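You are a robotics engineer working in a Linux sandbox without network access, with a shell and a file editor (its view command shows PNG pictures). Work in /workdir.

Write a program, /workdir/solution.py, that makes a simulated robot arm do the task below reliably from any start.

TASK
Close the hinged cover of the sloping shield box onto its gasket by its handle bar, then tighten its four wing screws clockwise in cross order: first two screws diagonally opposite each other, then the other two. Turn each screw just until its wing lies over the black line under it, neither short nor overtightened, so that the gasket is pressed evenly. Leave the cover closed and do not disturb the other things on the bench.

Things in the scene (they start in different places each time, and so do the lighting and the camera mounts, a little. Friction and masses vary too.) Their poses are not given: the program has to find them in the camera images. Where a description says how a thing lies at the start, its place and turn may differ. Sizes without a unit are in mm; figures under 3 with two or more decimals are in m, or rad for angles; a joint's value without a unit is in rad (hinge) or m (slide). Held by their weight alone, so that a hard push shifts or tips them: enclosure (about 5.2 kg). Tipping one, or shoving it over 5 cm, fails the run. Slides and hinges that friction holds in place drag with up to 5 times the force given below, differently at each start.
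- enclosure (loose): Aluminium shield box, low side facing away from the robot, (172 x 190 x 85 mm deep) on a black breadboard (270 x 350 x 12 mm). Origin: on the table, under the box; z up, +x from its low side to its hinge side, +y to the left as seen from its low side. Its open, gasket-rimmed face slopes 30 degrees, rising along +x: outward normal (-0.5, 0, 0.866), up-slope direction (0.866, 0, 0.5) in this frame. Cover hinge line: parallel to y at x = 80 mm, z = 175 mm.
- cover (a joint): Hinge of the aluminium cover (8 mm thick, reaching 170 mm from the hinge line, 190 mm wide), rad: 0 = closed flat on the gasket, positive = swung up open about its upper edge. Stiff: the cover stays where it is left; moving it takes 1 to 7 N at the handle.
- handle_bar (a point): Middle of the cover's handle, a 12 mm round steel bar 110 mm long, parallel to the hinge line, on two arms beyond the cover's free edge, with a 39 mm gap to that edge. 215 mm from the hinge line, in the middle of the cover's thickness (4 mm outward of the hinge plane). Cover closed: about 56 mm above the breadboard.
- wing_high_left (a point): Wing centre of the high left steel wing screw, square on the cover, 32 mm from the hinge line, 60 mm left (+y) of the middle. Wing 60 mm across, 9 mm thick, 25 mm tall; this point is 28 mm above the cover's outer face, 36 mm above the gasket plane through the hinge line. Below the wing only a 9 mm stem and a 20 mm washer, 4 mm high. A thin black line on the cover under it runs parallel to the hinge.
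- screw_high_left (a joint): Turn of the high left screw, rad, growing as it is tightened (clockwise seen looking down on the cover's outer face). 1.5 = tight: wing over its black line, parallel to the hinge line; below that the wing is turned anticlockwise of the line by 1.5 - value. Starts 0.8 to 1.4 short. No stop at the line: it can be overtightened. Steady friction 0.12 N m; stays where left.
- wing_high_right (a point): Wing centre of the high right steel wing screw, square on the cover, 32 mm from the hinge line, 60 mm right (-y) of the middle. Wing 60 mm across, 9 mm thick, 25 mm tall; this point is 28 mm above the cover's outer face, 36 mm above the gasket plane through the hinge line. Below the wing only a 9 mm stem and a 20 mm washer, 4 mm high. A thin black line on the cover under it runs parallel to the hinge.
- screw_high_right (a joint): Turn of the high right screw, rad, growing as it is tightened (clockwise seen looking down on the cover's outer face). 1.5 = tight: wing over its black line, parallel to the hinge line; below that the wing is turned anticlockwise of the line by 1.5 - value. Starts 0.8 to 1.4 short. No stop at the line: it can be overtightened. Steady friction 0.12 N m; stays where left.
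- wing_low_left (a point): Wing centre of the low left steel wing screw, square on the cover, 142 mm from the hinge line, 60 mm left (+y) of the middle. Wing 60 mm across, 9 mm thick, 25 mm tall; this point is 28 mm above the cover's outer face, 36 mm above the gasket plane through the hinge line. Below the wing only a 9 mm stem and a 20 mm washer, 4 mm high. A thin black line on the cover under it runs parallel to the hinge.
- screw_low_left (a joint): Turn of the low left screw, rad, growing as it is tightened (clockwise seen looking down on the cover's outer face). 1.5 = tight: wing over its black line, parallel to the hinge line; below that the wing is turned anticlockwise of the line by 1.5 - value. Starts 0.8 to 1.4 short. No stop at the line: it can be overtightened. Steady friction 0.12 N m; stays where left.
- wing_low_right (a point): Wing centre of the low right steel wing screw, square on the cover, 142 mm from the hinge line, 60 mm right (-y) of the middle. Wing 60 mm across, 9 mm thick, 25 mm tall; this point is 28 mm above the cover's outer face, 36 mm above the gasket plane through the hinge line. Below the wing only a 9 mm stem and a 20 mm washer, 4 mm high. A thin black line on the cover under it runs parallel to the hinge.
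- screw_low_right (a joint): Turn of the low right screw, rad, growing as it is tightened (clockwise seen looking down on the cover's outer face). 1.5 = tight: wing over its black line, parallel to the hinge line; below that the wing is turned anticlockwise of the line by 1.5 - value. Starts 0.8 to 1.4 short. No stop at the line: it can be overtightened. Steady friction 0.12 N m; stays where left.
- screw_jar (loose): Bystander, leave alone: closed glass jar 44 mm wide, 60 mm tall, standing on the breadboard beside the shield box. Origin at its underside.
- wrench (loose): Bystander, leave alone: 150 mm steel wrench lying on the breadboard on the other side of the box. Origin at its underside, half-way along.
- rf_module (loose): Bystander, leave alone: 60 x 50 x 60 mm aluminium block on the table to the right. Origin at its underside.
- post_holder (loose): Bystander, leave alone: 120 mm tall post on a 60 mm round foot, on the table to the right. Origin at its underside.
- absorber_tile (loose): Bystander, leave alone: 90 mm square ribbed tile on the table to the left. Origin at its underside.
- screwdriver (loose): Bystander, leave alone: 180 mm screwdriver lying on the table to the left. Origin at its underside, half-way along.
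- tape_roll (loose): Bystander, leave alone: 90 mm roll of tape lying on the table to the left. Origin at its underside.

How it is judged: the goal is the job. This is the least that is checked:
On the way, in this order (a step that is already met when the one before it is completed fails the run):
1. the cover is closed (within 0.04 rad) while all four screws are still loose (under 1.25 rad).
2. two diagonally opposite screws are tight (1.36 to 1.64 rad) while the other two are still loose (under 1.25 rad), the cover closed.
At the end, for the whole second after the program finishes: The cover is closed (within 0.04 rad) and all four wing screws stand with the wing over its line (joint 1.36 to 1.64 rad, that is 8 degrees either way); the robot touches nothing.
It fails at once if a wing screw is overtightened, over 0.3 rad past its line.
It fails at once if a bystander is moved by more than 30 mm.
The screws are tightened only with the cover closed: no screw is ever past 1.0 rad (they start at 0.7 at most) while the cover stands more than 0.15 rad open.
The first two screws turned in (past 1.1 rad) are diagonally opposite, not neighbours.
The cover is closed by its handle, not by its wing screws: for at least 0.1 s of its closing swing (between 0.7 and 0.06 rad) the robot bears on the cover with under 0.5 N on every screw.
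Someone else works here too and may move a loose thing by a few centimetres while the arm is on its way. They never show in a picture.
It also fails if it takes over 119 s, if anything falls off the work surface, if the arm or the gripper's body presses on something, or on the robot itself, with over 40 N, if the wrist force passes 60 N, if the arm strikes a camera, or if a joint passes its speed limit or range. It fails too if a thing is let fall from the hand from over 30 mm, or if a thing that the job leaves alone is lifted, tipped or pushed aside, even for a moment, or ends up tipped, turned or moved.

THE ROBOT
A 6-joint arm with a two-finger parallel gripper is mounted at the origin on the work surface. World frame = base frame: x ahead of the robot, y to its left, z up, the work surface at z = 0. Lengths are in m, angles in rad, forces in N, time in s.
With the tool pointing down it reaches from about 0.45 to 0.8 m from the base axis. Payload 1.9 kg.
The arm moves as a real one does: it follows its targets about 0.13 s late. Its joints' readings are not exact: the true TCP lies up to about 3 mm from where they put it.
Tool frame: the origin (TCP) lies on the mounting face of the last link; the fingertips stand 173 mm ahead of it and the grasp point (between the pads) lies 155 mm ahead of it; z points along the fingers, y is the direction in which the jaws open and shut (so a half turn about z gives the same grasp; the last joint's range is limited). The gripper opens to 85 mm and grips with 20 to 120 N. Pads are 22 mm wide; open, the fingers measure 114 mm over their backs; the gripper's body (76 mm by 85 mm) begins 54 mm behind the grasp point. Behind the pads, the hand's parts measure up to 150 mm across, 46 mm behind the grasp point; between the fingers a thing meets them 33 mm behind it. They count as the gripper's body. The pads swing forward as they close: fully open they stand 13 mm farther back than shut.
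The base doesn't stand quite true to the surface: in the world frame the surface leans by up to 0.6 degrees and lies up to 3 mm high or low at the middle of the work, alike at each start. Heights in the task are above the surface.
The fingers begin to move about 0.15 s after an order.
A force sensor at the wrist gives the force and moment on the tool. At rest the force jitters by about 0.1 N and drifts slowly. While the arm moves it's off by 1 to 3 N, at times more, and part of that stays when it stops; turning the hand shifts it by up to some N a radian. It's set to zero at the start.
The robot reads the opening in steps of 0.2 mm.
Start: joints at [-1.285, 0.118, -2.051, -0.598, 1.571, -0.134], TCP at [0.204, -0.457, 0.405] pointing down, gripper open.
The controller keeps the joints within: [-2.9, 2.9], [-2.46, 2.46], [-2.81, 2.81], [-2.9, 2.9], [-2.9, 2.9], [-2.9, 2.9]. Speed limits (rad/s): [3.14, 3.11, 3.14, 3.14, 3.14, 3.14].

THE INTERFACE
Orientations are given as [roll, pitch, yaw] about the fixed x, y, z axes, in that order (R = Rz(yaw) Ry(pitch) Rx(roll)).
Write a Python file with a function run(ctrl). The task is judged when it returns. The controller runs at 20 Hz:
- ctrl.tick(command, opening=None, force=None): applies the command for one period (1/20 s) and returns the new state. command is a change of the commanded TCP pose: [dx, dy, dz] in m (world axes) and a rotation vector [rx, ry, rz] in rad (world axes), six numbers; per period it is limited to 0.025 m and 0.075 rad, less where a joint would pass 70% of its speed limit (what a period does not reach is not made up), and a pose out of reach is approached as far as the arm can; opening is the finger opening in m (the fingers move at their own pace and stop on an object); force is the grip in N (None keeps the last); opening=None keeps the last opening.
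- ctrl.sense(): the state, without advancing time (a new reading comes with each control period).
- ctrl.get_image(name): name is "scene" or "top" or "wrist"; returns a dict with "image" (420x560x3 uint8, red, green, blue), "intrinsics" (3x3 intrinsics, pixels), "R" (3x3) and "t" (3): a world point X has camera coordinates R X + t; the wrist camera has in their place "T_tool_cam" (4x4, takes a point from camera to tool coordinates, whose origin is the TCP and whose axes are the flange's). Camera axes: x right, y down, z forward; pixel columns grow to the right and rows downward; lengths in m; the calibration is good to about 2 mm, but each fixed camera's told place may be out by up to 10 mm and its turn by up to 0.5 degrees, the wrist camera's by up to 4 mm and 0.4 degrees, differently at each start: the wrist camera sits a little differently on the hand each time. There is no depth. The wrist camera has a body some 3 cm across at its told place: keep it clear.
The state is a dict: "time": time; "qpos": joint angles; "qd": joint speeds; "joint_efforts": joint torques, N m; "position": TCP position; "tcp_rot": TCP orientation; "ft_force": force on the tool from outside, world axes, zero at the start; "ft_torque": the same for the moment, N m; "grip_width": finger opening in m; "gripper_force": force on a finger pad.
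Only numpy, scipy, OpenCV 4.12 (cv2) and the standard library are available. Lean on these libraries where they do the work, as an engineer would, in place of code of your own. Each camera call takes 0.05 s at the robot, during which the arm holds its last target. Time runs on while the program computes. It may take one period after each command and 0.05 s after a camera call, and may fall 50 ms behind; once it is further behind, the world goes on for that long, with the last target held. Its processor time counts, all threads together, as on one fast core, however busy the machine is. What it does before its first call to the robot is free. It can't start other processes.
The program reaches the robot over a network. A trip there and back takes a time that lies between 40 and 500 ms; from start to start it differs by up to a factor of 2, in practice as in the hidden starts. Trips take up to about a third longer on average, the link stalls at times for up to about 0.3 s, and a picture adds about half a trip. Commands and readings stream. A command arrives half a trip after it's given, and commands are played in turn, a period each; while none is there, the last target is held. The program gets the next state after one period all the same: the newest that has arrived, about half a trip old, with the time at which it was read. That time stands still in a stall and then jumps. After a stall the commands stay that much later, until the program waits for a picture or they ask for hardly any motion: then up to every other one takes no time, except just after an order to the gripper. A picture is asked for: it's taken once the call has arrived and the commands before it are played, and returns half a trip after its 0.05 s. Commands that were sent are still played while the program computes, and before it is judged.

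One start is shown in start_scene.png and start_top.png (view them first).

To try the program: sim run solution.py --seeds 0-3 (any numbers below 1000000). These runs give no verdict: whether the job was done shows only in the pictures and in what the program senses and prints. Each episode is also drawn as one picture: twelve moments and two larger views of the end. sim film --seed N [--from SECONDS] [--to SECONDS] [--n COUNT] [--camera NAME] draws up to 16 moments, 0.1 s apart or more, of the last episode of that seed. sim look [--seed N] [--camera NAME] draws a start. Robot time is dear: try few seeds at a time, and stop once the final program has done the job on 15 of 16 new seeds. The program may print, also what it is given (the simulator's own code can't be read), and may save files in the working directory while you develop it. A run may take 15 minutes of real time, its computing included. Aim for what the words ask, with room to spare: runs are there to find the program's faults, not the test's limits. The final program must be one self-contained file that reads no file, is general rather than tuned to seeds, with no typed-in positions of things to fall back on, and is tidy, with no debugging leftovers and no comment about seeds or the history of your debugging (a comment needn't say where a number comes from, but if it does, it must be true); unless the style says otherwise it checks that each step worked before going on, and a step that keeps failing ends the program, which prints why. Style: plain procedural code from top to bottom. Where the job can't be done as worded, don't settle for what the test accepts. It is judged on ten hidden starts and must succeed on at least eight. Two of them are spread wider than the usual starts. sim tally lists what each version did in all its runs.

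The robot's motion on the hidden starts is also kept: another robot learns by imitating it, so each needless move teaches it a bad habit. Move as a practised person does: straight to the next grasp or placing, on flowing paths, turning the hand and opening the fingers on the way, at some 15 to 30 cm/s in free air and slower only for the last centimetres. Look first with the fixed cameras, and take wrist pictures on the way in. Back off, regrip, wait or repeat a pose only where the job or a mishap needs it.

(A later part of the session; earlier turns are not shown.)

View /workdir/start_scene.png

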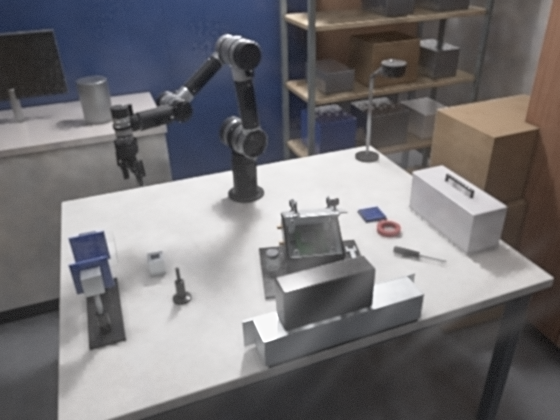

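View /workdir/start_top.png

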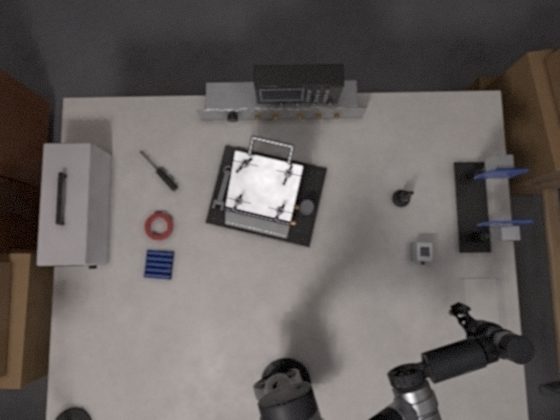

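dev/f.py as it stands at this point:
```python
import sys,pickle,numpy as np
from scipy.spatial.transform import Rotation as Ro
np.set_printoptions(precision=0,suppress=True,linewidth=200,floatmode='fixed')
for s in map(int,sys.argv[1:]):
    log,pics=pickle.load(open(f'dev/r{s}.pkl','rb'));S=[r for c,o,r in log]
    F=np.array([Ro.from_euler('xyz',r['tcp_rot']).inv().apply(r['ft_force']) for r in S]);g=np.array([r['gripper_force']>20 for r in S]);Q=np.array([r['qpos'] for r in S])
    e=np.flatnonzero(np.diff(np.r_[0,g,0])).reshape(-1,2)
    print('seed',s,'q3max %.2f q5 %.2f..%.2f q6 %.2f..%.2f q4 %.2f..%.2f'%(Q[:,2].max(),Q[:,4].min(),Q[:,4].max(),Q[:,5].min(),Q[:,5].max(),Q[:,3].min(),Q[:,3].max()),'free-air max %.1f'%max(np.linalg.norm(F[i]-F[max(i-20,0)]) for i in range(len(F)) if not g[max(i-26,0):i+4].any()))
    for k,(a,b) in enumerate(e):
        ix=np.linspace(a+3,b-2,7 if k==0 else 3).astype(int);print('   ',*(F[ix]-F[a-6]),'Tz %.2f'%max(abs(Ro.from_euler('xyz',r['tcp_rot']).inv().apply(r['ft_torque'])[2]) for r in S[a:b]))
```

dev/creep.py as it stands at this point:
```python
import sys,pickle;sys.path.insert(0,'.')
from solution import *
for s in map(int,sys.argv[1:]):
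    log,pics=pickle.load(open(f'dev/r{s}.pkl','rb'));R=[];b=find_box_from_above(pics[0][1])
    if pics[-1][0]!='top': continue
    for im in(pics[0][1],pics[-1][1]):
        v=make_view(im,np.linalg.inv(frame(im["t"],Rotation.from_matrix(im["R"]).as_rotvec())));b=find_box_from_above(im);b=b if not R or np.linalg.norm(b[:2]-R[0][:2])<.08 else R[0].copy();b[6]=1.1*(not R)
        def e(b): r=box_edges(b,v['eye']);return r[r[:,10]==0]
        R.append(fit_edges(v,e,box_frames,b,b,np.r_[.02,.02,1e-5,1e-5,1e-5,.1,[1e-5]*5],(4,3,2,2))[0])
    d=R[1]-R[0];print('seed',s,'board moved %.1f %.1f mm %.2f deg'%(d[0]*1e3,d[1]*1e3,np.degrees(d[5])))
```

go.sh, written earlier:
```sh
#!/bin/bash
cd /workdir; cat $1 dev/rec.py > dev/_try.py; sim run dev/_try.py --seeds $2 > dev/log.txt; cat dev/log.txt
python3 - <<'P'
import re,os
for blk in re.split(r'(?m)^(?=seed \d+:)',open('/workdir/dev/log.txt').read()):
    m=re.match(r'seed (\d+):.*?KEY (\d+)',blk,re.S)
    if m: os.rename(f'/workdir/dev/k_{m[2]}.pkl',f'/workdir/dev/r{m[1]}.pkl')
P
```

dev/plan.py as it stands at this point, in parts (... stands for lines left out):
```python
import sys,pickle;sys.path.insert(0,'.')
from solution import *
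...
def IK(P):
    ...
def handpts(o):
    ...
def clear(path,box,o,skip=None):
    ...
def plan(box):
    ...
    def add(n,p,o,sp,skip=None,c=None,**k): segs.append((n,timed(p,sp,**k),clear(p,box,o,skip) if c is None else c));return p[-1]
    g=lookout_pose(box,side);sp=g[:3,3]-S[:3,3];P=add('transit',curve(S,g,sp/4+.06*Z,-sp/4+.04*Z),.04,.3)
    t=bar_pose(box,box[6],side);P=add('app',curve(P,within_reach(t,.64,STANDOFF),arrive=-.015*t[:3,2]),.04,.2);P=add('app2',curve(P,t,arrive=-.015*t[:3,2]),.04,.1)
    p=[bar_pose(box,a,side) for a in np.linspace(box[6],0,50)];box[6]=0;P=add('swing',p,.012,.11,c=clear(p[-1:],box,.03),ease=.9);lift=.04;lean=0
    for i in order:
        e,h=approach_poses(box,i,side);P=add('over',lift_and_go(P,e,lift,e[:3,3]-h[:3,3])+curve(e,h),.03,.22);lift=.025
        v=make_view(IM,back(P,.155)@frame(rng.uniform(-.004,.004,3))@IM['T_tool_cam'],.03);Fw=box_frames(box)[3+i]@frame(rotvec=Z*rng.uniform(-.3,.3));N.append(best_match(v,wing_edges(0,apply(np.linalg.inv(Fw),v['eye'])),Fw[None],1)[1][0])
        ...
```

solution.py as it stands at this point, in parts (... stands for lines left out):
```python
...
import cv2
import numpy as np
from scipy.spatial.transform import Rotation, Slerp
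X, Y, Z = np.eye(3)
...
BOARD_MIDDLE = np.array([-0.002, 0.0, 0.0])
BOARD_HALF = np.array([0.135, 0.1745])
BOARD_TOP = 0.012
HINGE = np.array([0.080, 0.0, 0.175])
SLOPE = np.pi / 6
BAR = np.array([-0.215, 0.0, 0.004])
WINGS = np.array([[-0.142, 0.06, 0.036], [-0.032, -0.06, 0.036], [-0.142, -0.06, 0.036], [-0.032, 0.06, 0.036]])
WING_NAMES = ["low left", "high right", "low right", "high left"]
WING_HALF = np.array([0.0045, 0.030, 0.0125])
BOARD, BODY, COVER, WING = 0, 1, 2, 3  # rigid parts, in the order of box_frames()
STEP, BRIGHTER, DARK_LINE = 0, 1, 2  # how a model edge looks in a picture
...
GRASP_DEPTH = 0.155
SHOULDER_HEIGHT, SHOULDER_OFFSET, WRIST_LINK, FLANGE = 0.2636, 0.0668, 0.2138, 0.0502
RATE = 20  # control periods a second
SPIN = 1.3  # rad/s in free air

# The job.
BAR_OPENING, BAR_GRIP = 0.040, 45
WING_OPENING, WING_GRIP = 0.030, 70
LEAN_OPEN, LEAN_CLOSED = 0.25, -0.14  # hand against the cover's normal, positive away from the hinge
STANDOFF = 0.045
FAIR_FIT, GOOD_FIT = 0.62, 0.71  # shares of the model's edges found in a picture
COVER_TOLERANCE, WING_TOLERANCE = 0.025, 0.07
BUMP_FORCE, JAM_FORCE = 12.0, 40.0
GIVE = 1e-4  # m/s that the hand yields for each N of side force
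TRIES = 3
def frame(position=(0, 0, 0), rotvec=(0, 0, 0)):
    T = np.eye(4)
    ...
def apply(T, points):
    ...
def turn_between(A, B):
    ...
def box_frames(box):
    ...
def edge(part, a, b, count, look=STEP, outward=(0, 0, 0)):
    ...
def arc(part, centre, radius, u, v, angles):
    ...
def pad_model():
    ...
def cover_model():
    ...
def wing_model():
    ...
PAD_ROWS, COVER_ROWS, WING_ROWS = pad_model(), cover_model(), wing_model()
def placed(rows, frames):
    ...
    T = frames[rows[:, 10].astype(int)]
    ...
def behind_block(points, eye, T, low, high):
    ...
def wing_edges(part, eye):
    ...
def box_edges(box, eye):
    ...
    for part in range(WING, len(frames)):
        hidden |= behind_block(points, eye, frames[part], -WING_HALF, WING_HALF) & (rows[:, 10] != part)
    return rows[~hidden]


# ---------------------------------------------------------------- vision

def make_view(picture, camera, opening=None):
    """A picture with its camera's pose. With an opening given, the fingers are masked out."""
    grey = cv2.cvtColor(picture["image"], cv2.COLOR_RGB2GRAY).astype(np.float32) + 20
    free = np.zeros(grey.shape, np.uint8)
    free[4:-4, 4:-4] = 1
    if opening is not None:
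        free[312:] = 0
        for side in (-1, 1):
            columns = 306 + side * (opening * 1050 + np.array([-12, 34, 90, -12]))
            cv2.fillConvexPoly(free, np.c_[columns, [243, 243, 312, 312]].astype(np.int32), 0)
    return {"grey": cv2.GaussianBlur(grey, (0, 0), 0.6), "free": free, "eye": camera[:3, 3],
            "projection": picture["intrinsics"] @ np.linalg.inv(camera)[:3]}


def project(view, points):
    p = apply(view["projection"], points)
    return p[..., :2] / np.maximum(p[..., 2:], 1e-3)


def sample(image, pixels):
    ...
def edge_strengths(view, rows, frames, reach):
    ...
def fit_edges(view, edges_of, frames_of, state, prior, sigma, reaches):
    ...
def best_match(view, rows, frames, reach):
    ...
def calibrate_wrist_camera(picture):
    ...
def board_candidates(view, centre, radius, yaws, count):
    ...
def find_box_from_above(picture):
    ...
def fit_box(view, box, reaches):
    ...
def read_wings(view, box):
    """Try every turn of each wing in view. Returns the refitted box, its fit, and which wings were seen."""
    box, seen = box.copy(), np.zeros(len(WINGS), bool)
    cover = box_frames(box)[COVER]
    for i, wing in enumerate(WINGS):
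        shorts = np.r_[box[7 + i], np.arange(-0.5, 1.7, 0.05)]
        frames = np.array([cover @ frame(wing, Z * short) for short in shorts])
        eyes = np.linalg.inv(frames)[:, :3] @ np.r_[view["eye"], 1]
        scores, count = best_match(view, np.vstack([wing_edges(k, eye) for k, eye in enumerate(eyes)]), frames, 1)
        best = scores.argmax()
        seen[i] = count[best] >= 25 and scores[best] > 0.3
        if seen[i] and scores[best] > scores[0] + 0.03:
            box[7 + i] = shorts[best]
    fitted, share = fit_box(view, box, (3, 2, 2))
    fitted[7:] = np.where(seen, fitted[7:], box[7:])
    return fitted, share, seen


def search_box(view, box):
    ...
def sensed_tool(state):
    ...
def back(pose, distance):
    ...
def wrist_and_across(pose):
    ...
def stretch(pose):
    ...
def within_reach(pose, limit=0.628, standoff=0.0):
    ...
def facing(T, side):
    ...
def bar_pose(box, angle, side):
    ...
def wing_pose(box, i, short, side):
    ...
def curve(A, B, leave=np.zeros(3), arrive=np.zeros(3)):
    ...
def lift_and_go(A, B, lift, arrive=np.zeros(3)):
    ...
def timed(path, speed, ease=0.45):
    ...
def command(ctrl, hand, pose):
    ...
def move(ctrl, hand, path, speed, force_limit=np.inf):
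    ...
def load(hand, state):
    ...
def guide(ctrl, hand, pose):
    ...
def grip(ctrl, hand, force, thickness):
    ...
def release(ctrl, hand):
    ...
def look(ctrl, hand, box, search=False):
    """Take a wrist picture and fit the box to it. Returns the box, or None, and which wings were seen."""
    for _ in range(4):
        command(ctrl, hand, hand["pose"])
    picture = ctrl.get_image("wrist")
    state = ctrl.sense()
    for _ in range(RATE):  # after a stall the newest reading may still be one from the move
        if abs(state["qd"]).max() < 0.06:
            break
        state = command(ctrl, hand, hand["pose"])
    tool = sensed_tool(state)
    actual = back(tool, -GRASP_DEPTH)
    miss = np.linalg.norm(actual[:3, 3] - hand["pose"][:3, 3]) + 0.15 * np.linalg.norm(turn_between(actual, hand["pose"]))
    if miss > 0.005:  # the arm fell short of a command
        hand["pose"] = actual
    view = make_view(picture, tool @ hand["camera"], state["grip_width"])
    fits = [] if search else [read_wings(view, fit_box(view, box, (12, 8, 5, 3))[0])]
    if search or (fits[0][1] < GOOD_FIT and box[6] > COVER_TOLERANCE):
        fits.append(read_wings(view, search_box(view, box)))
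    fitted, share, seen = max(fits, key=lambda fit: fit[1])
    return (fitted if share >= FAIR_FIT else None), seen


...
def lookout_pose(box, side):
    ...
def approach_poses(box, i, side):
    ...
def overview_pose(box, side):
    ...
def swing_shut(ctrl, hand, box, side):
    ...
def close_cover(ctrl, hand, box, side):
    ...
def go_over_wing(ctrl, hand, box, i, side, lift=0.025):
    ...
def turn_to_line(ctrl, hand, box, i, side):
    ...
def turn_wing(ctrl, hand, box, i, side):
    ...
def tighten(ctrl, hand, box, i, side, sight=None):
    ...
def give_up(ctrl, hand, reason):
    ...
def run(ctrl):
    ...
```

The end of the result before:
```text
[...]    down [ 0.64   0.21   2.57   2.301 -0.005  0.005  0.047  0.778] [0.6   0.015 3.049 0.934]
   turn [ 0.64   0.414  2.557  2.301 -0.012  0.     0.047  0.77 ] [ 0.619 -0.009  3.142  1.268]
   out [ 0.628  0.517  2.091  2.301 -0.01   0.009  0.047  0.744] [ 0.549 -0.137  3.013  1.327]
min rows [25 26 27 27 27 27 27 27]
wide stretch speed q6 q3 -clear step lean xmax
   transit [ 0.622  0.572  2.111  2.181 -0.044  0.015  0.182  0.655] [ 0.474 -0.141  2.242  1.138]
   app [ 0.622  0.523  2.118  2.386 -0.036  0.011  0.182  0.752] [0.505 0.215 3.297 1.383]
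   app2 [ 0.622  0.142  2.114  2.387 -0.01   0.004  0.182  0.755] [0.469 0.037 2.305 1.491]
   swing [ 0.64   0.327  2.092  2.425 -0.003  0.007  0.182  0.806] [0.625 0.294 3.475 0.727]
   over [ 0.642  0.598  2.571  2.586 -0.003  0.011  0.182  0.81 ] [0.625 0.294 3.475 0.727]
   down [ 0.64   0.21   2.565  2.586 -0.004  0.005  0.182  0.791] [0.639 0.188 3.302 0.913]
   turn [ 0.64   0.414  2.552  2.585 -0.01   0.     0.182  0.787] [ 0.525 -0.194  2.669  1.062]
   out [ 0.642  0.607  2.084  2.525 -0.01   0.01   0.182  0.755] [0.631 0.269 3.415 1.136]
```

```bash
cd /workdir; python3 - <<'E'
s=open('solution.py').read()
def rep(a,b,n=1):
    global s
    assert s.count(a)==n,a
    s=s.replace(a,b)
a=s.index('def make_view');b=s.index('def project')
s=s[:a]+'''def make_view(picture, camera):
    """A picture with its camera's pose, and a mask of the pixels that may be used."""
    grey = cv2.cvtColor(picture["image"], cv2.COLOR_RGB2GRAY).astype(np.float32) + 20
    free = np.zeros(grey.shape, np.uint8)
    free[4:-4, 4:-4] = 1
    return {"grey": cv2.GaussianBlur(grey, (0, 0), 0.6), "free": free, "eye": camera[:3, 3],
            "projection": picture["intrinsics"] @ np.linalg.inv(camera)[:3]}


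def mask_hand(view, tool, opening):
    """Take the half-closed fingers and their linkage out of a wrist view."""
    blocks = [[(x, y, z) for x in (-0.04, 0.019) for y in (-0.09, 0.09) for z in (0.08, 0.113)]]
    for s in (-1, 1):
        blocks.append([(x, s * (opening / 2 + y), z) for x in (-0.013, 0.013) for y in (-0.002, 0.018) for z in (0.11, 0.175)])
    for block in blocks:
        outline = cv2.convexHull(project(view, apply(tool, np.array(block))).astype(np.int32))
        cv2.fillConvexPoly(view["free"], outline, 0)


'''+s[b:]
rep('''    view = make_view(picture, tool @ hand["camera"], state["grip_width"])
''','''    view = make_view(picture, tool @ hand["camera"])
    mask_hand(view, tool, state["grip_width"])
''')
rep("seen[i] = count[best] >= 25 and","seen[i] = min(count[0], count[best]) >= 20 and")
rep("WING_OPENING, WING_GRIP = 0.030","WING_OPENING, WING_GRIP = 0.036")
rep("0.00016","0.00015")
open('solution.py','w').write(s)
s=open('dev/plan.py').read()
s=s.replace("@IM['T_tool_cam'],.03);","@IM['T_tool_cam']);mask_hand(v,back(P,.155),.036);").replace(",.03,.22",",.036,.22").replace(",.03,.1",",.036,.1").replace("box,.03)","box,.036)")
open('dev/plan.py','w').write(s)
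import sys;sys.path.insert(0,'.')
from solution import *
import pickle
pics=pickle.load(open('dev/r104.pkl','rb'))[1];cam=calibrate_wrist_camera(pics[1][1]);o=[]
for p in(pics[3],pics[5]):
    v=make_view(p[1],cam);mask_hand(v,np.eye(4),p[2]['grip_width']);im=p[1]['image'][...,::-1].copy();im[v['free']==0,2]=150;o.append(im)
cv2.imwrite('dev/o2.png',cv2.resize(np.hstack(o),None,fx=1.5,fy=1.5))
E
python3 dev/plan.py
```

View /workdir/dev/o2.png

```text
(array([-1.285,  0.118, -2.049, -0.597,  1.571,  0.134]), np.float64(0.3410863045585862))
min rows [38 40 40 40 40 40 40 40]
usual stretch speed q6 q3 -clear step lean xmax
   transit [ 0.556  0.539  2.12   2.158 -0.052  0.014  0.047  0.626] [ 0.528 -0.125  2.231  0.879]
   app [ 0.556  0.547  2.138  2.236 -0.038  0.011  0.047  0.706] [ 0.619 -0.009  3.142  1.268]
   app2 [ 0.543  0.118  2.134  2.238 -0.01   0.004  0.047  0.713] [0.512 0.109 1.747 1.333]
   swing [ 0.632  0.275  2.107  2.234 -0.006  0.007  0.047  0.788] [ 0.619 -0.009  3.142  1.268]
   over [ 0.642  0.545  2.576  2.294 -0.006  0.011  0.047  0.803] [ 0.618 -0.094  2.805  0.974]
   down [ 0.64   0.21   2.57   2.301 -0.008  0.005  0.047  0.778] [0.6   0.015 3.049 0.934]
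   turn [ 0.64   0.414  2.557  2.301 -0.012  0.     0.047  0.77 ] [ 0.619 -0.009  3.142  1.268]
   out [ 0.628  0.517  2.091  2.301 -0.013  0.009  0.047  0.744] [ 0.549 -0.137  3.013  1.327]
min rows [38 38 40 40 40 40 40 40]
wide stretch speed q6 q3 -clear step lean xmax
   transit [ 0.622  0.572  2.111  2.181 -0.044  0.015  0.182  0.655] [ 0.474 -0.141  2.242  1.138]
   app [ 0.622  0.523  2.118  2.386 -0.036  0.011  0.182  0.752] [0.505 0.215 3.297 1.383]
   app2 [ 0.622  0.142  2.114  2.387 -0.01   0.004  0.182  0.755] [0.469 0.037 2.305 1.491]
   swing [ 0.64   0.327  2.092  2.425 -0.003  0.007  0.182  0.806] [0.625 0.294 3.475 0.727]
   over [ 0.642  0.598  2.571  2.586 -0.003  0.011  0.182  0.81 ] [0.625 0.294 3.475 0.727]
   down [ 0.64   0.21   2.565  2.586 -0.007  0.005  0.182  0.791] [0.639 0.188 3.302 0.913]
   turn [ 0.64   0.414  2.552  2.585 -0.01   0.     0.182  0.787] [ 0.525 -0.194  2.669  1.062]
   out [ 0.642  0.607  2.084  2.525 -0.013  0.01   0.182  0.755] [0.631 0.269 3.415 1.136]
```

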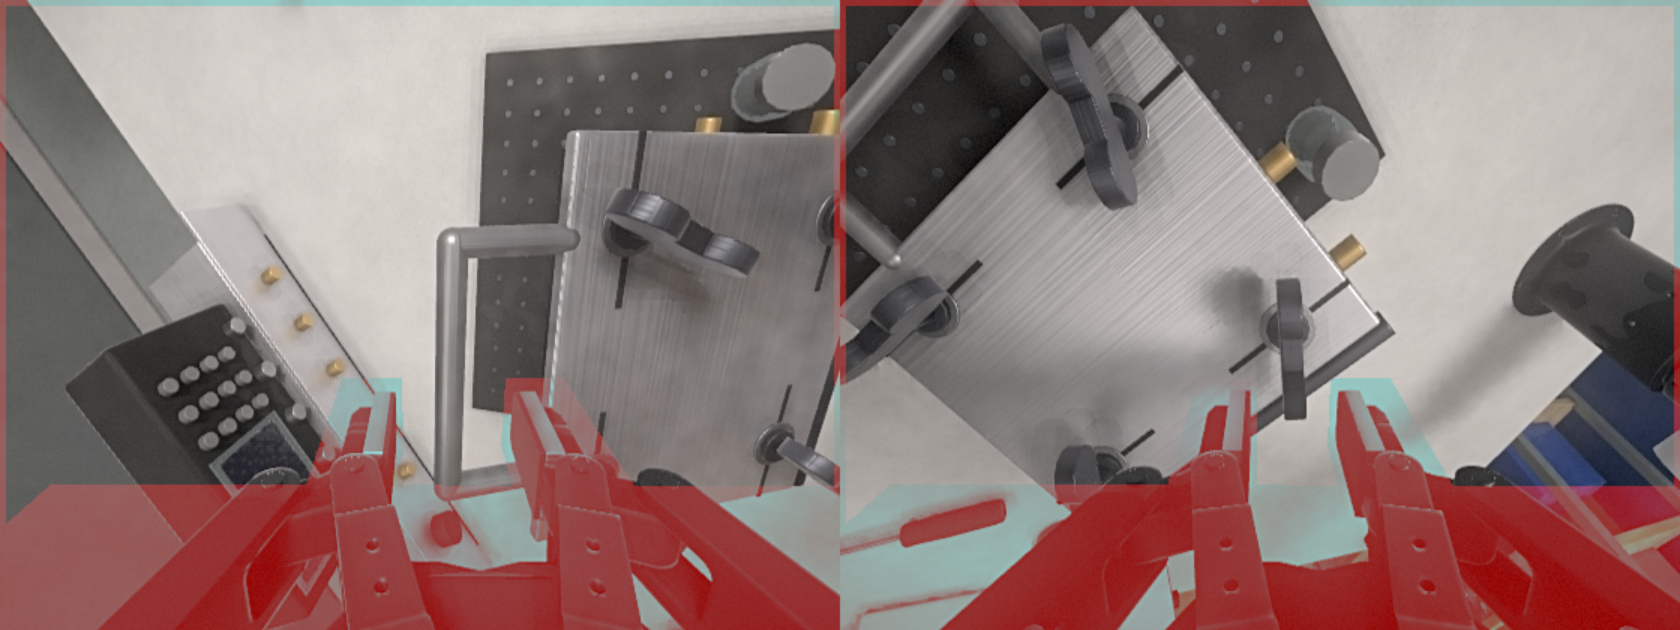

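```bash
cd /workdir; sed -i 's/for z in (0.08, 0.113)/for z in (0.08, 0.120)/' solution.py; dev/go.sh solution.py 101,104,106 | grep -v drawn; python3 dev/f.py 101 104 106; python3 dev/t9.py 101 104 106 | head -12; python3 dev/creep.py 101 104 106
```

```text
seed 101: ran (44.03 s, 0.55 s of it while the program computed)
  peaks (forces smoothed over 0.04 s; joint_speed as a share of its limit): {'wrist_N': 26.47, 'joint_speed': 0.46}
  printed:
    Done: the cover is shut and no wing is more than 1.3 degrees off its line.
    KEY 20431449
seed 104: ran (46.27 s, 0.48 s of it while the program computed)
  peaks (forces smoothed over 0.04 s; joint_speed as a share of its limit): {'wrist_N': 33.33, 'joint_speed': 0.43}
  printed:
    Done: the cover is shut and no wing is more than 1.0 degrees off its line.
    KEY 02275600
seed 106: ran (45.51 s, 0.33 s of it while the program computed)
  peaks (forces smoothed over 0.04 s; joint_speed as a share of its limit): {'wrist_N': 36.92, 'joint_speed': 0.44}
  printed:
    Done: the cover is shut and no wing is more than 1.1 degrees off its line.
    KEY 29959337
3 run
seed 101 q3max -1.04 q5 1.43..1.80 q6 -0.13..2.00 q4 -0.84..0.44 free-air max 3.5
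    [-0. -0. -0.] [-0.  1. -4.] [ 5.  6. -6.] [ 8.  8. -6.] [ 8.  9. -7.] [ 2. -4. -5.] [  7.  14. -23.] Tz 0.10
    [ 1. 10. -4.] [ 6. -1. -3.] [ 3. -9. -1.] Tz 0.58
    [ 0.  2. -3.] [ 1.  4. -4.] [ 4.  6. -4.] Tz 0.47
    [ 3.  7. -2.] [ 8.  5. -2.] [ 9.  2. -2.] Tz 0.34
    [ 2.  7. -3.] [ 5. -7.  0.] [ -1. -15.   6.] Tz 0.49
seed 104 q3max -0.89 q5 1.42..1.82 q6 -0.13..2.05 q4 -0.84..0.50 free-air max 4.0
    [ 0.  0. -0.] [-1. -3. -4.] [ 5.  0. -5.] [ 7. -0. -3.] [ 6. -0. -3.] [ 1.  0. -4.] [ 12.  18. -25.] Tz 0.11
    [ 0.  1. -2.] [ 3.  9. -4.] [ 2. -4. -5.] Tz 0.54
    [-0.  2. -2.] [ 8. 20. -7.] [ 4. -6. -3.] Tz 0.19
    [ 3.  7. -2.] [ 7. 10. -3.] [ 8. -3. -2.] Tz 0.31
    [ 2.  8. -4.] [ 6.  0. -3.] [ 4. -7. -2.] Tz 0.56
seed 106 q3max -0.68 q5 1.27..1.83 q6 -0.13..2.10 q4 -1.18..0.54 free-air max 3.9
    [ 1.  1. -2.] [ 3.  3. -3.] [ 6.  7. -4.] [10. 12. -6.] [ 9. 10. -7.] [ 4.  3. -7.] [ 11.  24. -27.] Tz 0.10
    [ 0. 10. -3.] [ 8.  5. -3.] [ 7. -4. -4.] Tz 0.50
    [-1.  8. -4.] [ 8.  8. -4.] [ 9. -6. -3.] Tz 0.23
    [ 2.  7. -3.] [ 8.  7. -3.] [10. -2. -4.] Tz 0.59
    [ 4.  4. -2.] [ 8.  3. -2.] [10. -1. -5.] Tz 0.17
101 dFy -12.9 ex -0.1  tan err hover -0.5 grasp -0.2 dirs  1  1 travel   7.2 tan.x -0.9 err tool [-0.1  0.3 -0.9]
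101 dFy   1.9 ex  0.1  tan err hover -0.7 grasp -0.3 dirs -1  1 travel   7.8 tan.x -0.8 err tool [ 0.1  0.2 -0.8]
101 dFy  -2.2 ex  0.2  tan err hover -0.3 grasp -0.3 dirs -1  1 travel   8.6 tan.x -0.6 err tool [ 0.2  0.2 -1.0]
101 dFy -13.3 ex -0.0  tan err hover -0.9 grasp -0.3 dirs  1  1 travel  10.3 tan.x -0.9 err tool [-0.0  0.3 -1.0]
104 dFy   6.9 ex -0.0  tan err hover -0.5 grasp -0.3 dirs  1  1 travel   8.4 tan.x -0.8 err tool [-0.0  0.2 -0.9]
104 dFy  13.4 ex  0.1  tan err hover -0.2 grasp -0.3 dirs -1  1 travel   6.4 tan.x -0.8 err tool [ 0.1  0.1 -0.9]
104 dFy   2.1 ex  0.1  tan err hover -0.5 grasp -0.4 dirs  1  1 travel   9.6 tan.x -0.6 err tool [ 0.1  0.3 -0.8]
104 dFy  -6.4 ex  0.0  tan err hover -0.9 grasp -0.4 dirs  1  1 travel   9.4 tan.x -0.9 err tool [ 0.0  0.3 -0.9]
106 dFy  -5.6 ex  0.0  tan err hover -0.5 grasp -0.4 dirs  1  1 travel   7.7 tan.x -0.7 err tool [ 0.0  0.3 -0.8]
106 dFy   0.7 ex  0.2  tan err hover -0.6 grasp -0.9 dirs -1  1 travel   7.4 tan.x -0.6 err tool [ 0.2  0.7 -1.0]
106 dFy   0.9 ex  0.2  tan err hover -0.6 grasp -0.7 dirs  1  1 travel   8.6 tan.x -0.5 err tool [ 0.2  0.5 -1.1]
106 dFy  -1.5 ex  0.0  tan err hover -1.4 grasp -0.6 dirs  1  1 travel   9.7 tan.x -0.7 err tool [ 0.0  0.4 -1.1]
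seed 101 board moved 0.8 0.4 mm 0.02 deg
seed 104 board moved 0.0 -1.1 mm 0.11 deg
seed 106 board moved 2.4 0.4 mm 0.09 deg
/workdir/dev/t9.py:24: RankWarning: Polyfit may be poorly conditioned
  print(np.polyfit(A[:,6],A[:,5],1),np.polyfit(A[:,8],A[:,7],1))
```

```bash
cd /workdir; md5sum solution.py; sim run solution.py --seeds 200-207 | tee dev/finalA.txt | grep -v -e drawn -e printed
```

```text
aefda650e59070ff3bc2770865786959  solution.py
seed 200: ran (39.93 s, 0.15 s of it while the program computed)
  peaks (forces smoothed over 0.04 s; joint_speed as a share of its limit): {'wrist_N': 32.61, 'joint_speed': 0.48}
    Done: the cover is shut and no wing is more than 1.4 degrees off its line.
seed 201: ran (41.53 s, 0.23 s of it while the program computed)
  peaks (forces smoothed over 0.04 s; joint_speed as a share of its limit): {'wrist_N': 34.01, 'joint_speed': 0.44}
    Done: the cover is shut and no wing is more than 0.7 degrees off its line.
seed 202: ran (38.73 s, 0.25 s of it while the program computed)
  peaks (forces smoothed over 0.04 s; joint_speed as a share of its limit): {'wrist_N': 28.2, 'joint_speed': 0.45}
    Done: the cover is shut and no wing is more than 1.1 degrees off its line.
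seed 203: ran (39.46 s, 0.28 s of it while the program computed)
  peaks (forces smoothed over 0.04 s; joint_speed as a share of its limit): {'wrist_N': 30.88, 'joint_speed': 0.45}
    Done: the cover is shut and no wing is more than 1.0 degrees off its line.
seed 204: ran (43.72 s, 0.32 s of it while the program computed)
  peaks (forces smoothed over 0.04 s; joint_speed as a share of its limit): {'wrist_N': 31.68, 'joint_speed': 0.45}
    Done: the cover is shut and no wing is more than 0.9 degrees off its line.
seed 205: ran (41.42 s, 0.15 s of it while the program computed)
  peaks (forces smoothed over 0.04 s; joint_speed as a share of its limit): {'wrist_N': 32.53, 'joint_speed': 0.45}
    Done: the cover is shut and no wing is more than 0.8 degrees off its line.
seed 206: ran (43.56 s, 0.46 s of it while the program computed)
  peaks (forces smoothed over 0.04 s; joint_speed as a share of its limit): {'wrist_N': 34.52, 'joint_speed': 0.47}
    Done: the cover is shut and no wing is more than 1.4 degrees off its line.
seed 207: ran (43.03 s, 0.31 s of it while the program computed)
  peaks (forces smoothed over 0.04 s; joint_speed as a share of its limit): {'wrist_N': 42.1, 'joint_speed': 0.43}
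    Done: the cover is shut and no wing is more than 0.7 degrees off its line.
8 run
```

```bash
cd /workdir; sim run solution.py --seeds 208-215 | tee dev/finalB.txt | grep -v -e drawn -e printed; python3 - <<'E'
import re,cv2,numpy as np
f=re.findall(r'picture: (\S+)',open('dev/finalA.txt').read()+open('dev/finalB.txt').read());I=[cv2.imread(x) for x in f]
for n,sl in(('o',np.s_[675:1125,100:580]),('o2',np.s_[730:1040,660:1140])):
    cv2.imwrite(f'dev/{n}.png',np.vstack([np.hstack([i[sl] for i in I[r*4:r*4+4]]) for r in range(4)]))
E
```

View /workdir/dev/o.png

View /workdir/dev/o2.png

```text
seed 208: ran (41.72 s, 0.16 s of it while the program computed)
  peaks (forces smoothed over 0.04 s; joint_speed as a share of its limit): {'wrist_N': 24.4, 'joint_speed': 0.45}
    Done: the cover is shut and no wing is more than 0.9 degrees off its line.
seed 209: ran (45.48 s, 0.21 s of it while the program computed)
  peaks (forces smoothed over 0.04 s; joint_speed as a share of its limit): {'wrist_N': 31.14, 'joint_speed': 0.44}
    Done: the cover is shut and no wing is more than 1.1 degrees off its line.
seed 210: ran (45.83 s, 0.28 s of it while the program computed)
  peaks (forces smoothed over 0.04 s; joint_speed as a share of its limit): {'wrist_N': 22.08, 'joint_speed': 0.46}
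    Done: the cover is shut and no wing is more than 1.0 degrees off its line.
seed 211: ran (42.3 s, 0.2 s of it while the program computed)
  peaks (forces smoothed over 0.04 s; joint_speed as a share of its limit): {'wrist_N': 24.6, 'joint_speed': 0.49}
    Done: the cover is shut and no wing is more than 0.9 degrees off its line.
seed 212: ran (39.93 s, 0.2 s of it while the program computed)
  peaks (forces smoothed over 0.04 s; joint_speed as a share of its limit): {'wrist_N': 21.17, 'joint_speed': 0.44}
    Done: the cover is shut and no wing is more than 1.0 degrees off its line.
seed 213: ran (44.04 s, 0.31 s of it while the program computed)
  peaks (forces smoothed over 0.04 s; joint_speed as a share of its limit): {'wrist_N': 35.14, 'joint_speed': 0.44}
    Done: the cover is shut and no wing is more than 0.9 degrees off its line.
seed 214: ran (41.13 s, 0.45 s of it while the program computed)
  peaks (forces smoothed over 0.04 s; joint_speed as a share of its limit): {'wrist_N': 25.48, 'joint_speed': 0.41}
    Done: the cover is shut and no wing is more than 0.6 degrees off its line.
seed 215: ran (41.36 s, 0.41 s of it while the program computed)
  peaks (forces smoothed over 0.04 s; joint_speed as a share of its limit): {'wrist_N': 23.71, 'joint_speed': 0.46}
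    Done: the cover is shut and no wing is more than 0.7 degrees off its line.
8 run
```

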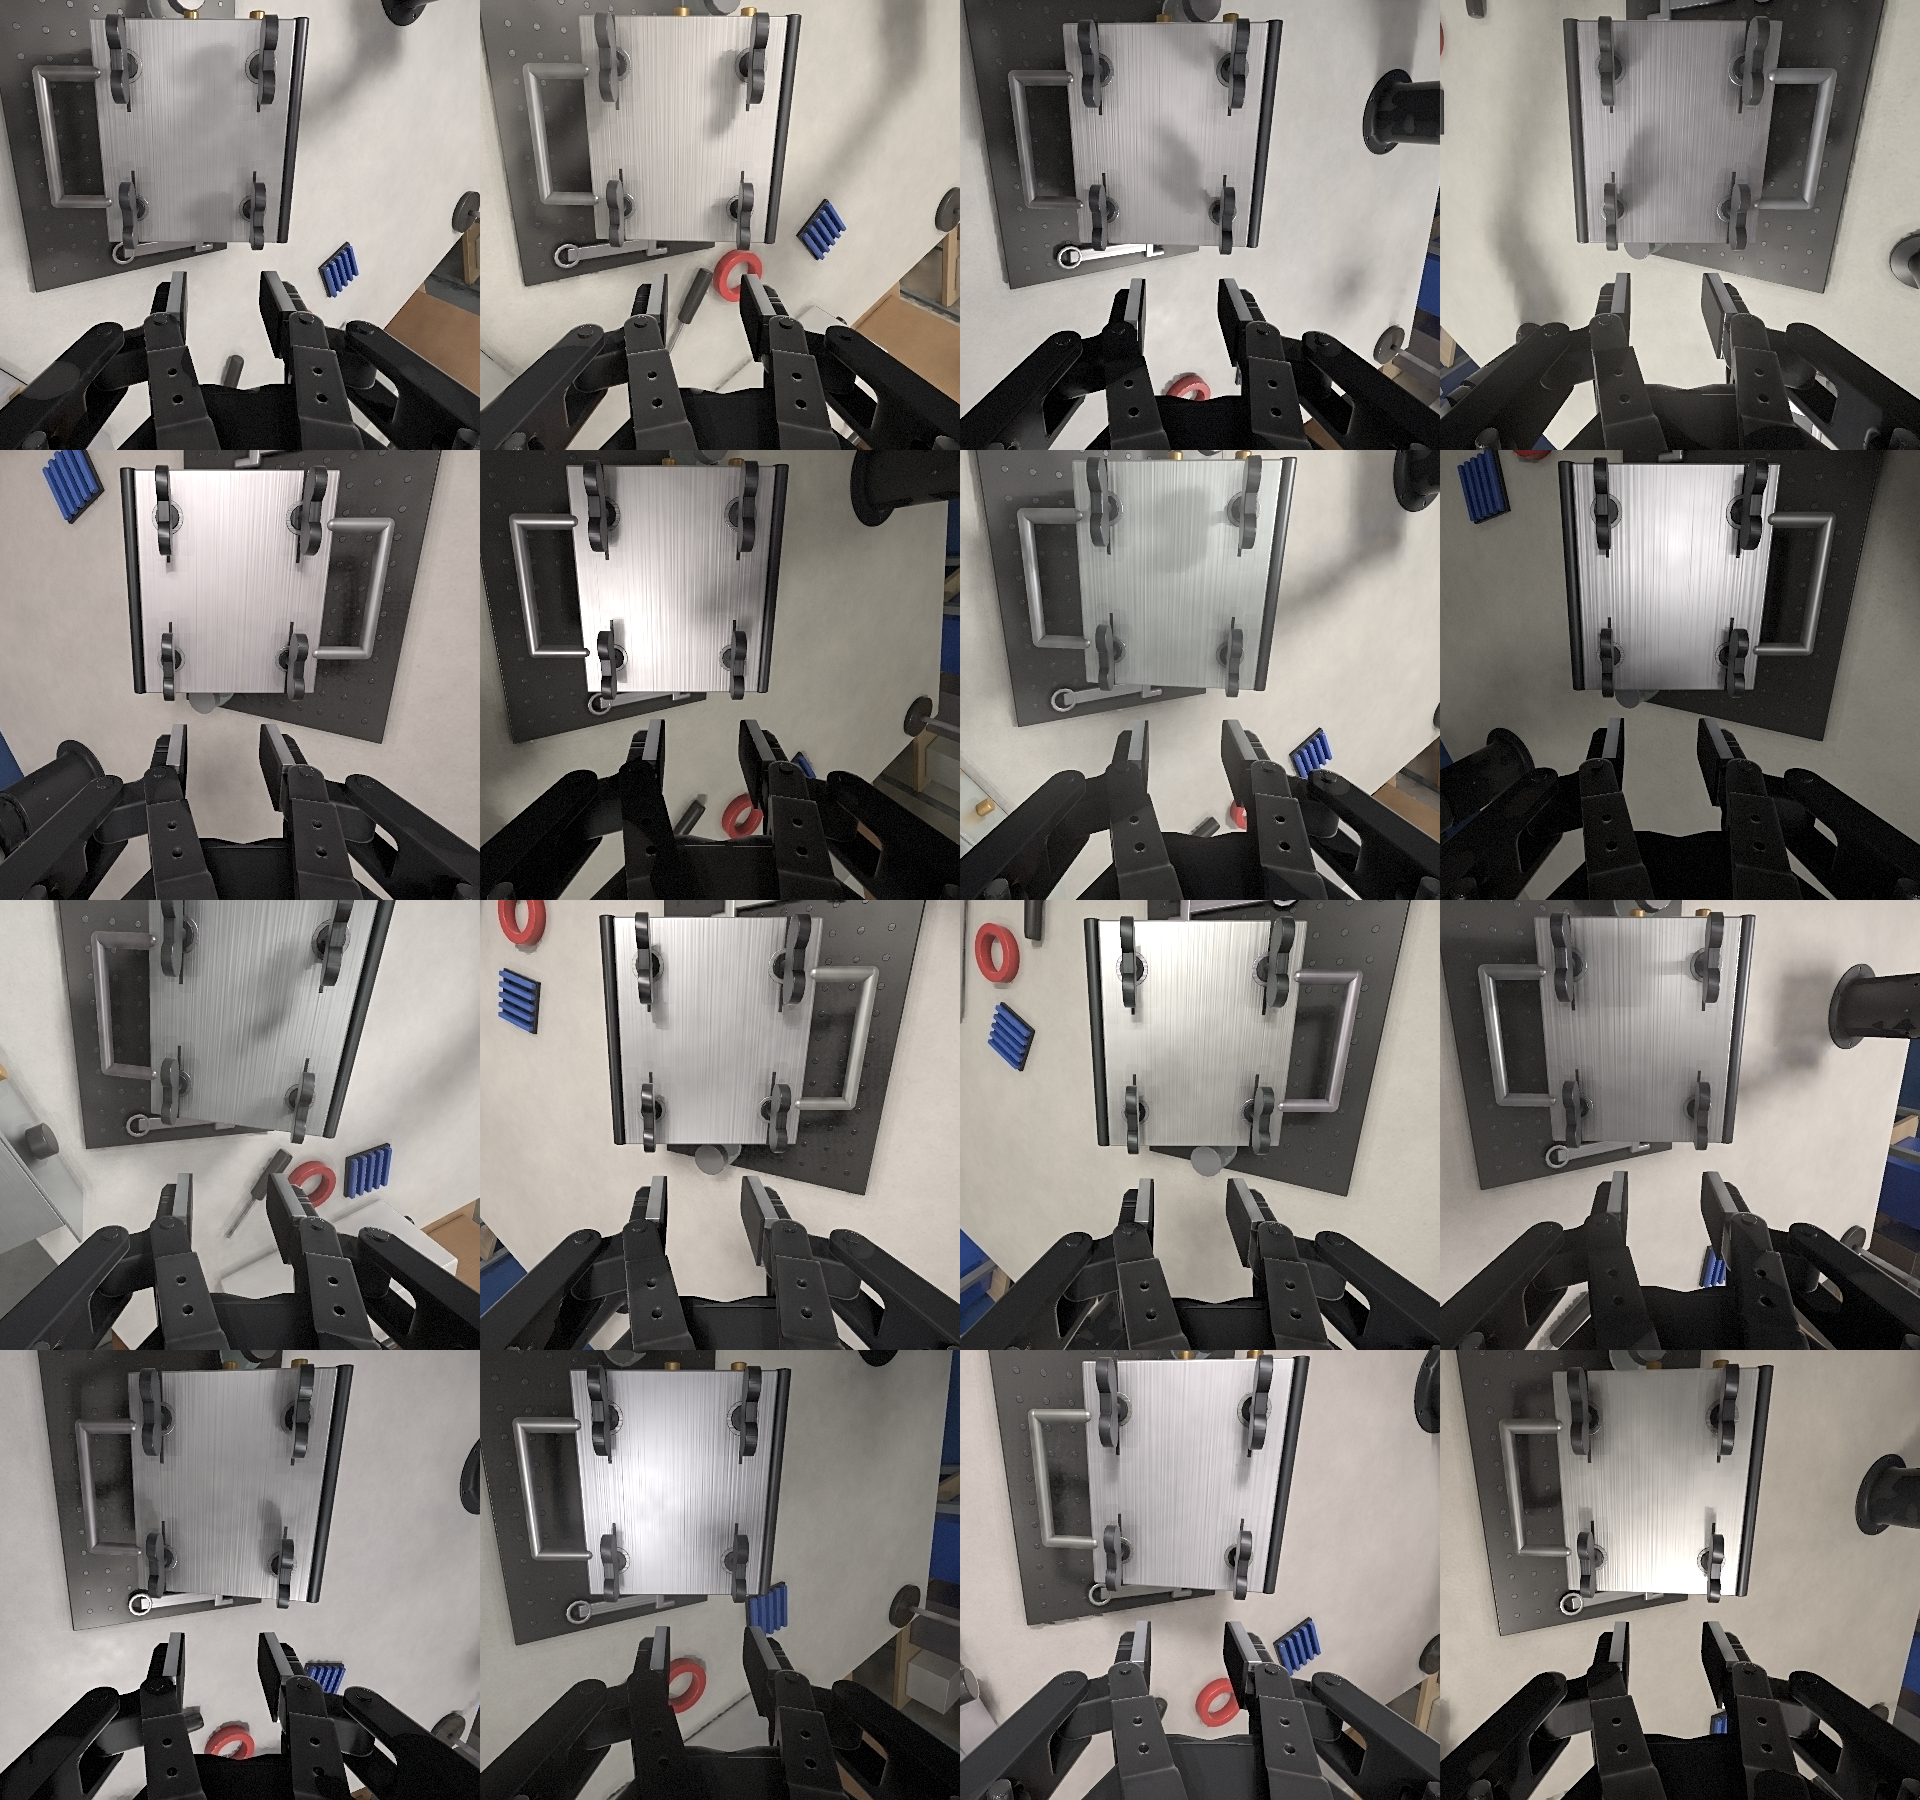

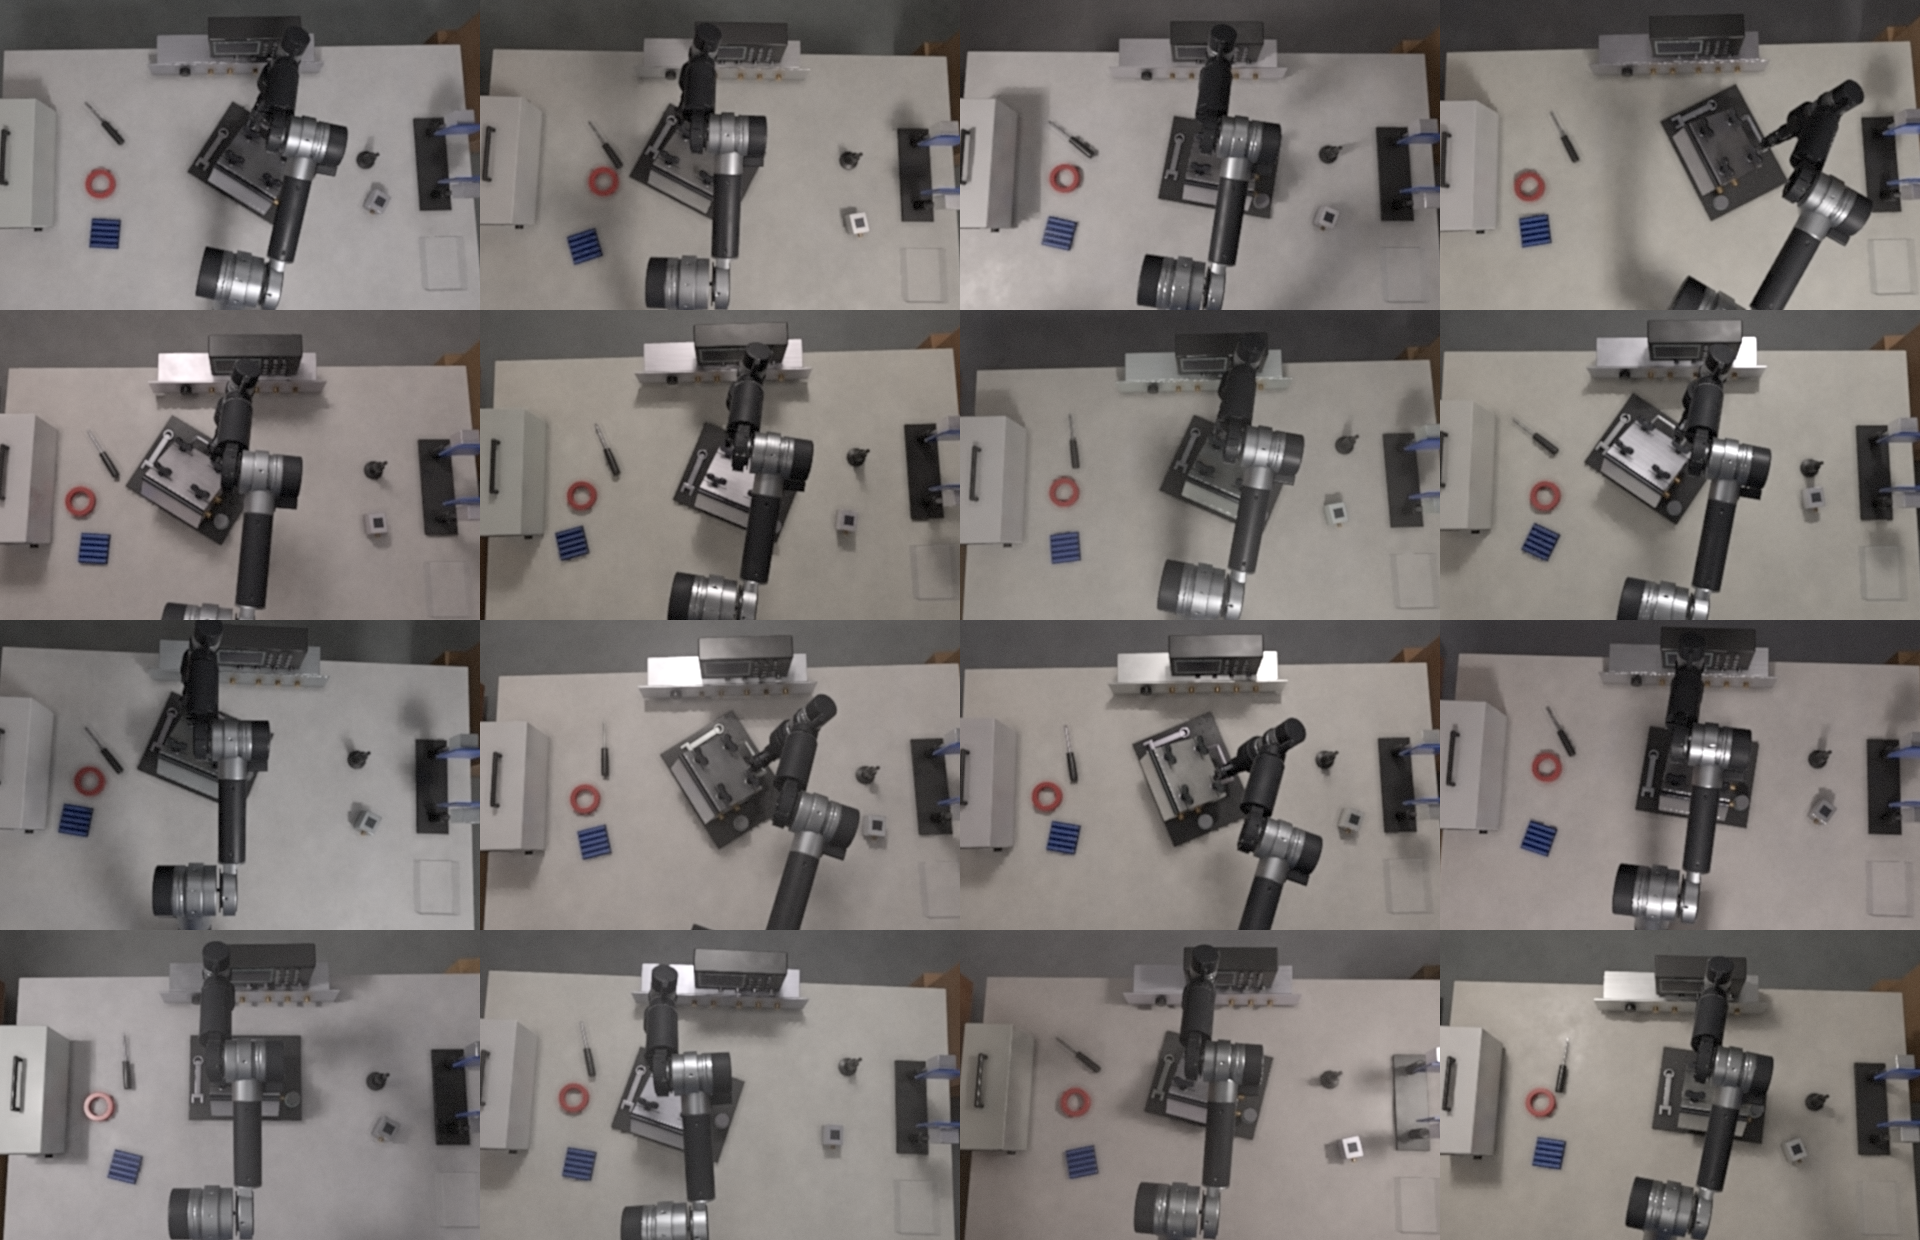

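```bash
cd /workdir; sim film --seed 207 --from 6 --to 24 --n 12 --camera scene | tee dev/log.txt; cp $(grep -o '/workdir/pics/[^ ]*png' dev/log.txt) dev/o.png; sim tally | tail -20; md5sum solution.py; grep -n -i -E "seed|DEV|open\(|pickle" solution.py; wc -l solution.py
```

View /workdir/dev/o.png

```text
picture: /workdir/pics/part_0_207.png
versions 1-2: 14 runs
version 3, dev/ex1.py: 1 runs, on seeds 5; peak wrist force 1 N, highest fall 0 mm, largest shift of a thing to be left alone 0 mm
version 4, dev/_try.py: 2 runs, on seeds 0-1; peak wrist force 54 N, highest fall 0 mm, largest shift of a thing to be left alone 34 mm
version 5, dev/_try.py: 3 runs, on seeds 0-2; peak wrist force 43 N, highest fall 0 mm, largest shift of a thing to be left alone 6 mm
version 6, dev/_try.py: 3 runs, on seeds 3-5; peak wrist force 2 N, highest fall 0 mm, largest shift of a thing to be left alone 0 mm
version 7, dev/_try.py: 3 runs, on seeds 6-8; peak wrist force 37 N, highest fall 0 mm, largest shift of a thing to be left alone 2 mm
version 8, dev/_try.py: 4 runs, on seeds 9-12; peak wrist force 36 N, highest fall 0 mm, largest shift of a thing to be left alone 2 mm
version 9, dev/_try.py: 1 runs, on seeds 13; peak wrist force 28 N, highest fall 0 mm, largest shift of a thing to be left alone 1 mm
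version 10, dev/_try.py: 3 runs, on seeds 14-16; peak wrist force 30 N, highest fall 0 mm, largest shift of a thing to be left alone 2 mm
version 11, solution.py: 8 runs, on seeds 100-107; peak wrist force 56 N, highest fall 0 mm, largest shift of a thing to be left alone 2 mm
version 12, dev/_try.py: 2 runs, on seeds 104,106; peak wrist force 51 N, highest fall 0 mm, largest shift of a thing to be left alone 1 mm
version 13, dev/_try.py: 3 runs, on seeds 101,104,106; peak wrist force 37 N, highest fall 0 mm, largest shift of a thing to be left alone 2 mm
version 14, solution.py as it stands: 16 runs, on seeds 200-215; peak wrist force 42 N, highest fall 0 mm, largest shift of a thing to be left alone 4 mm
aefda650e59070ff3bc2770865786959  solution.py
684 solution.py
```

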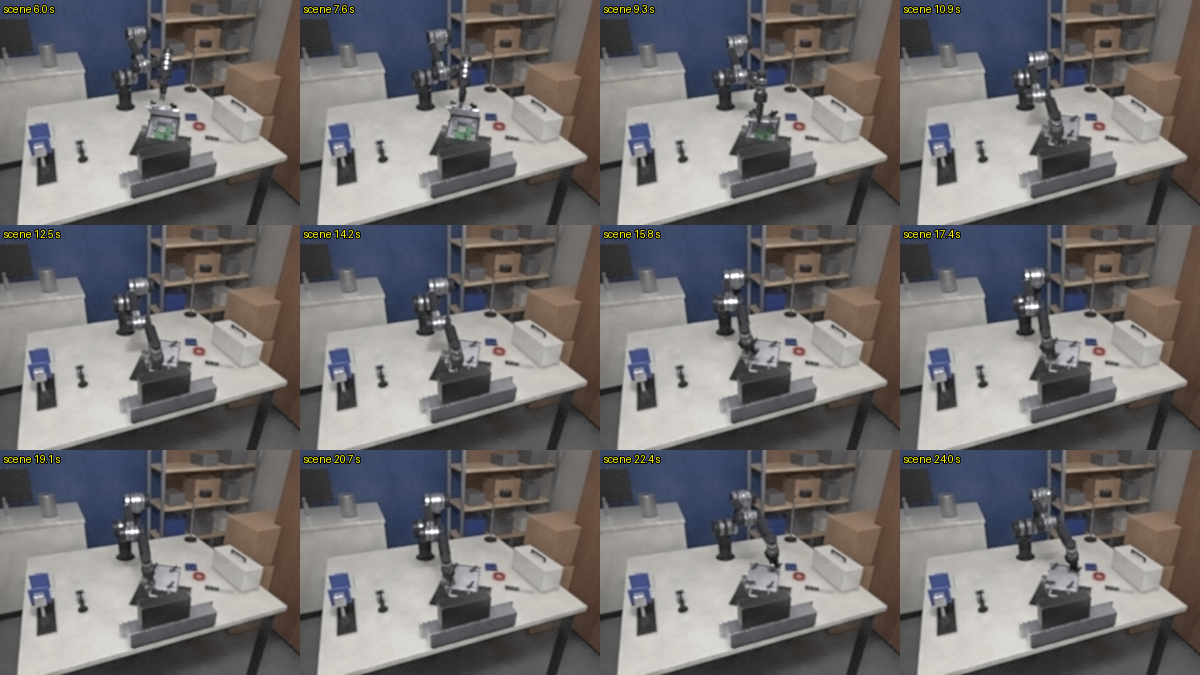

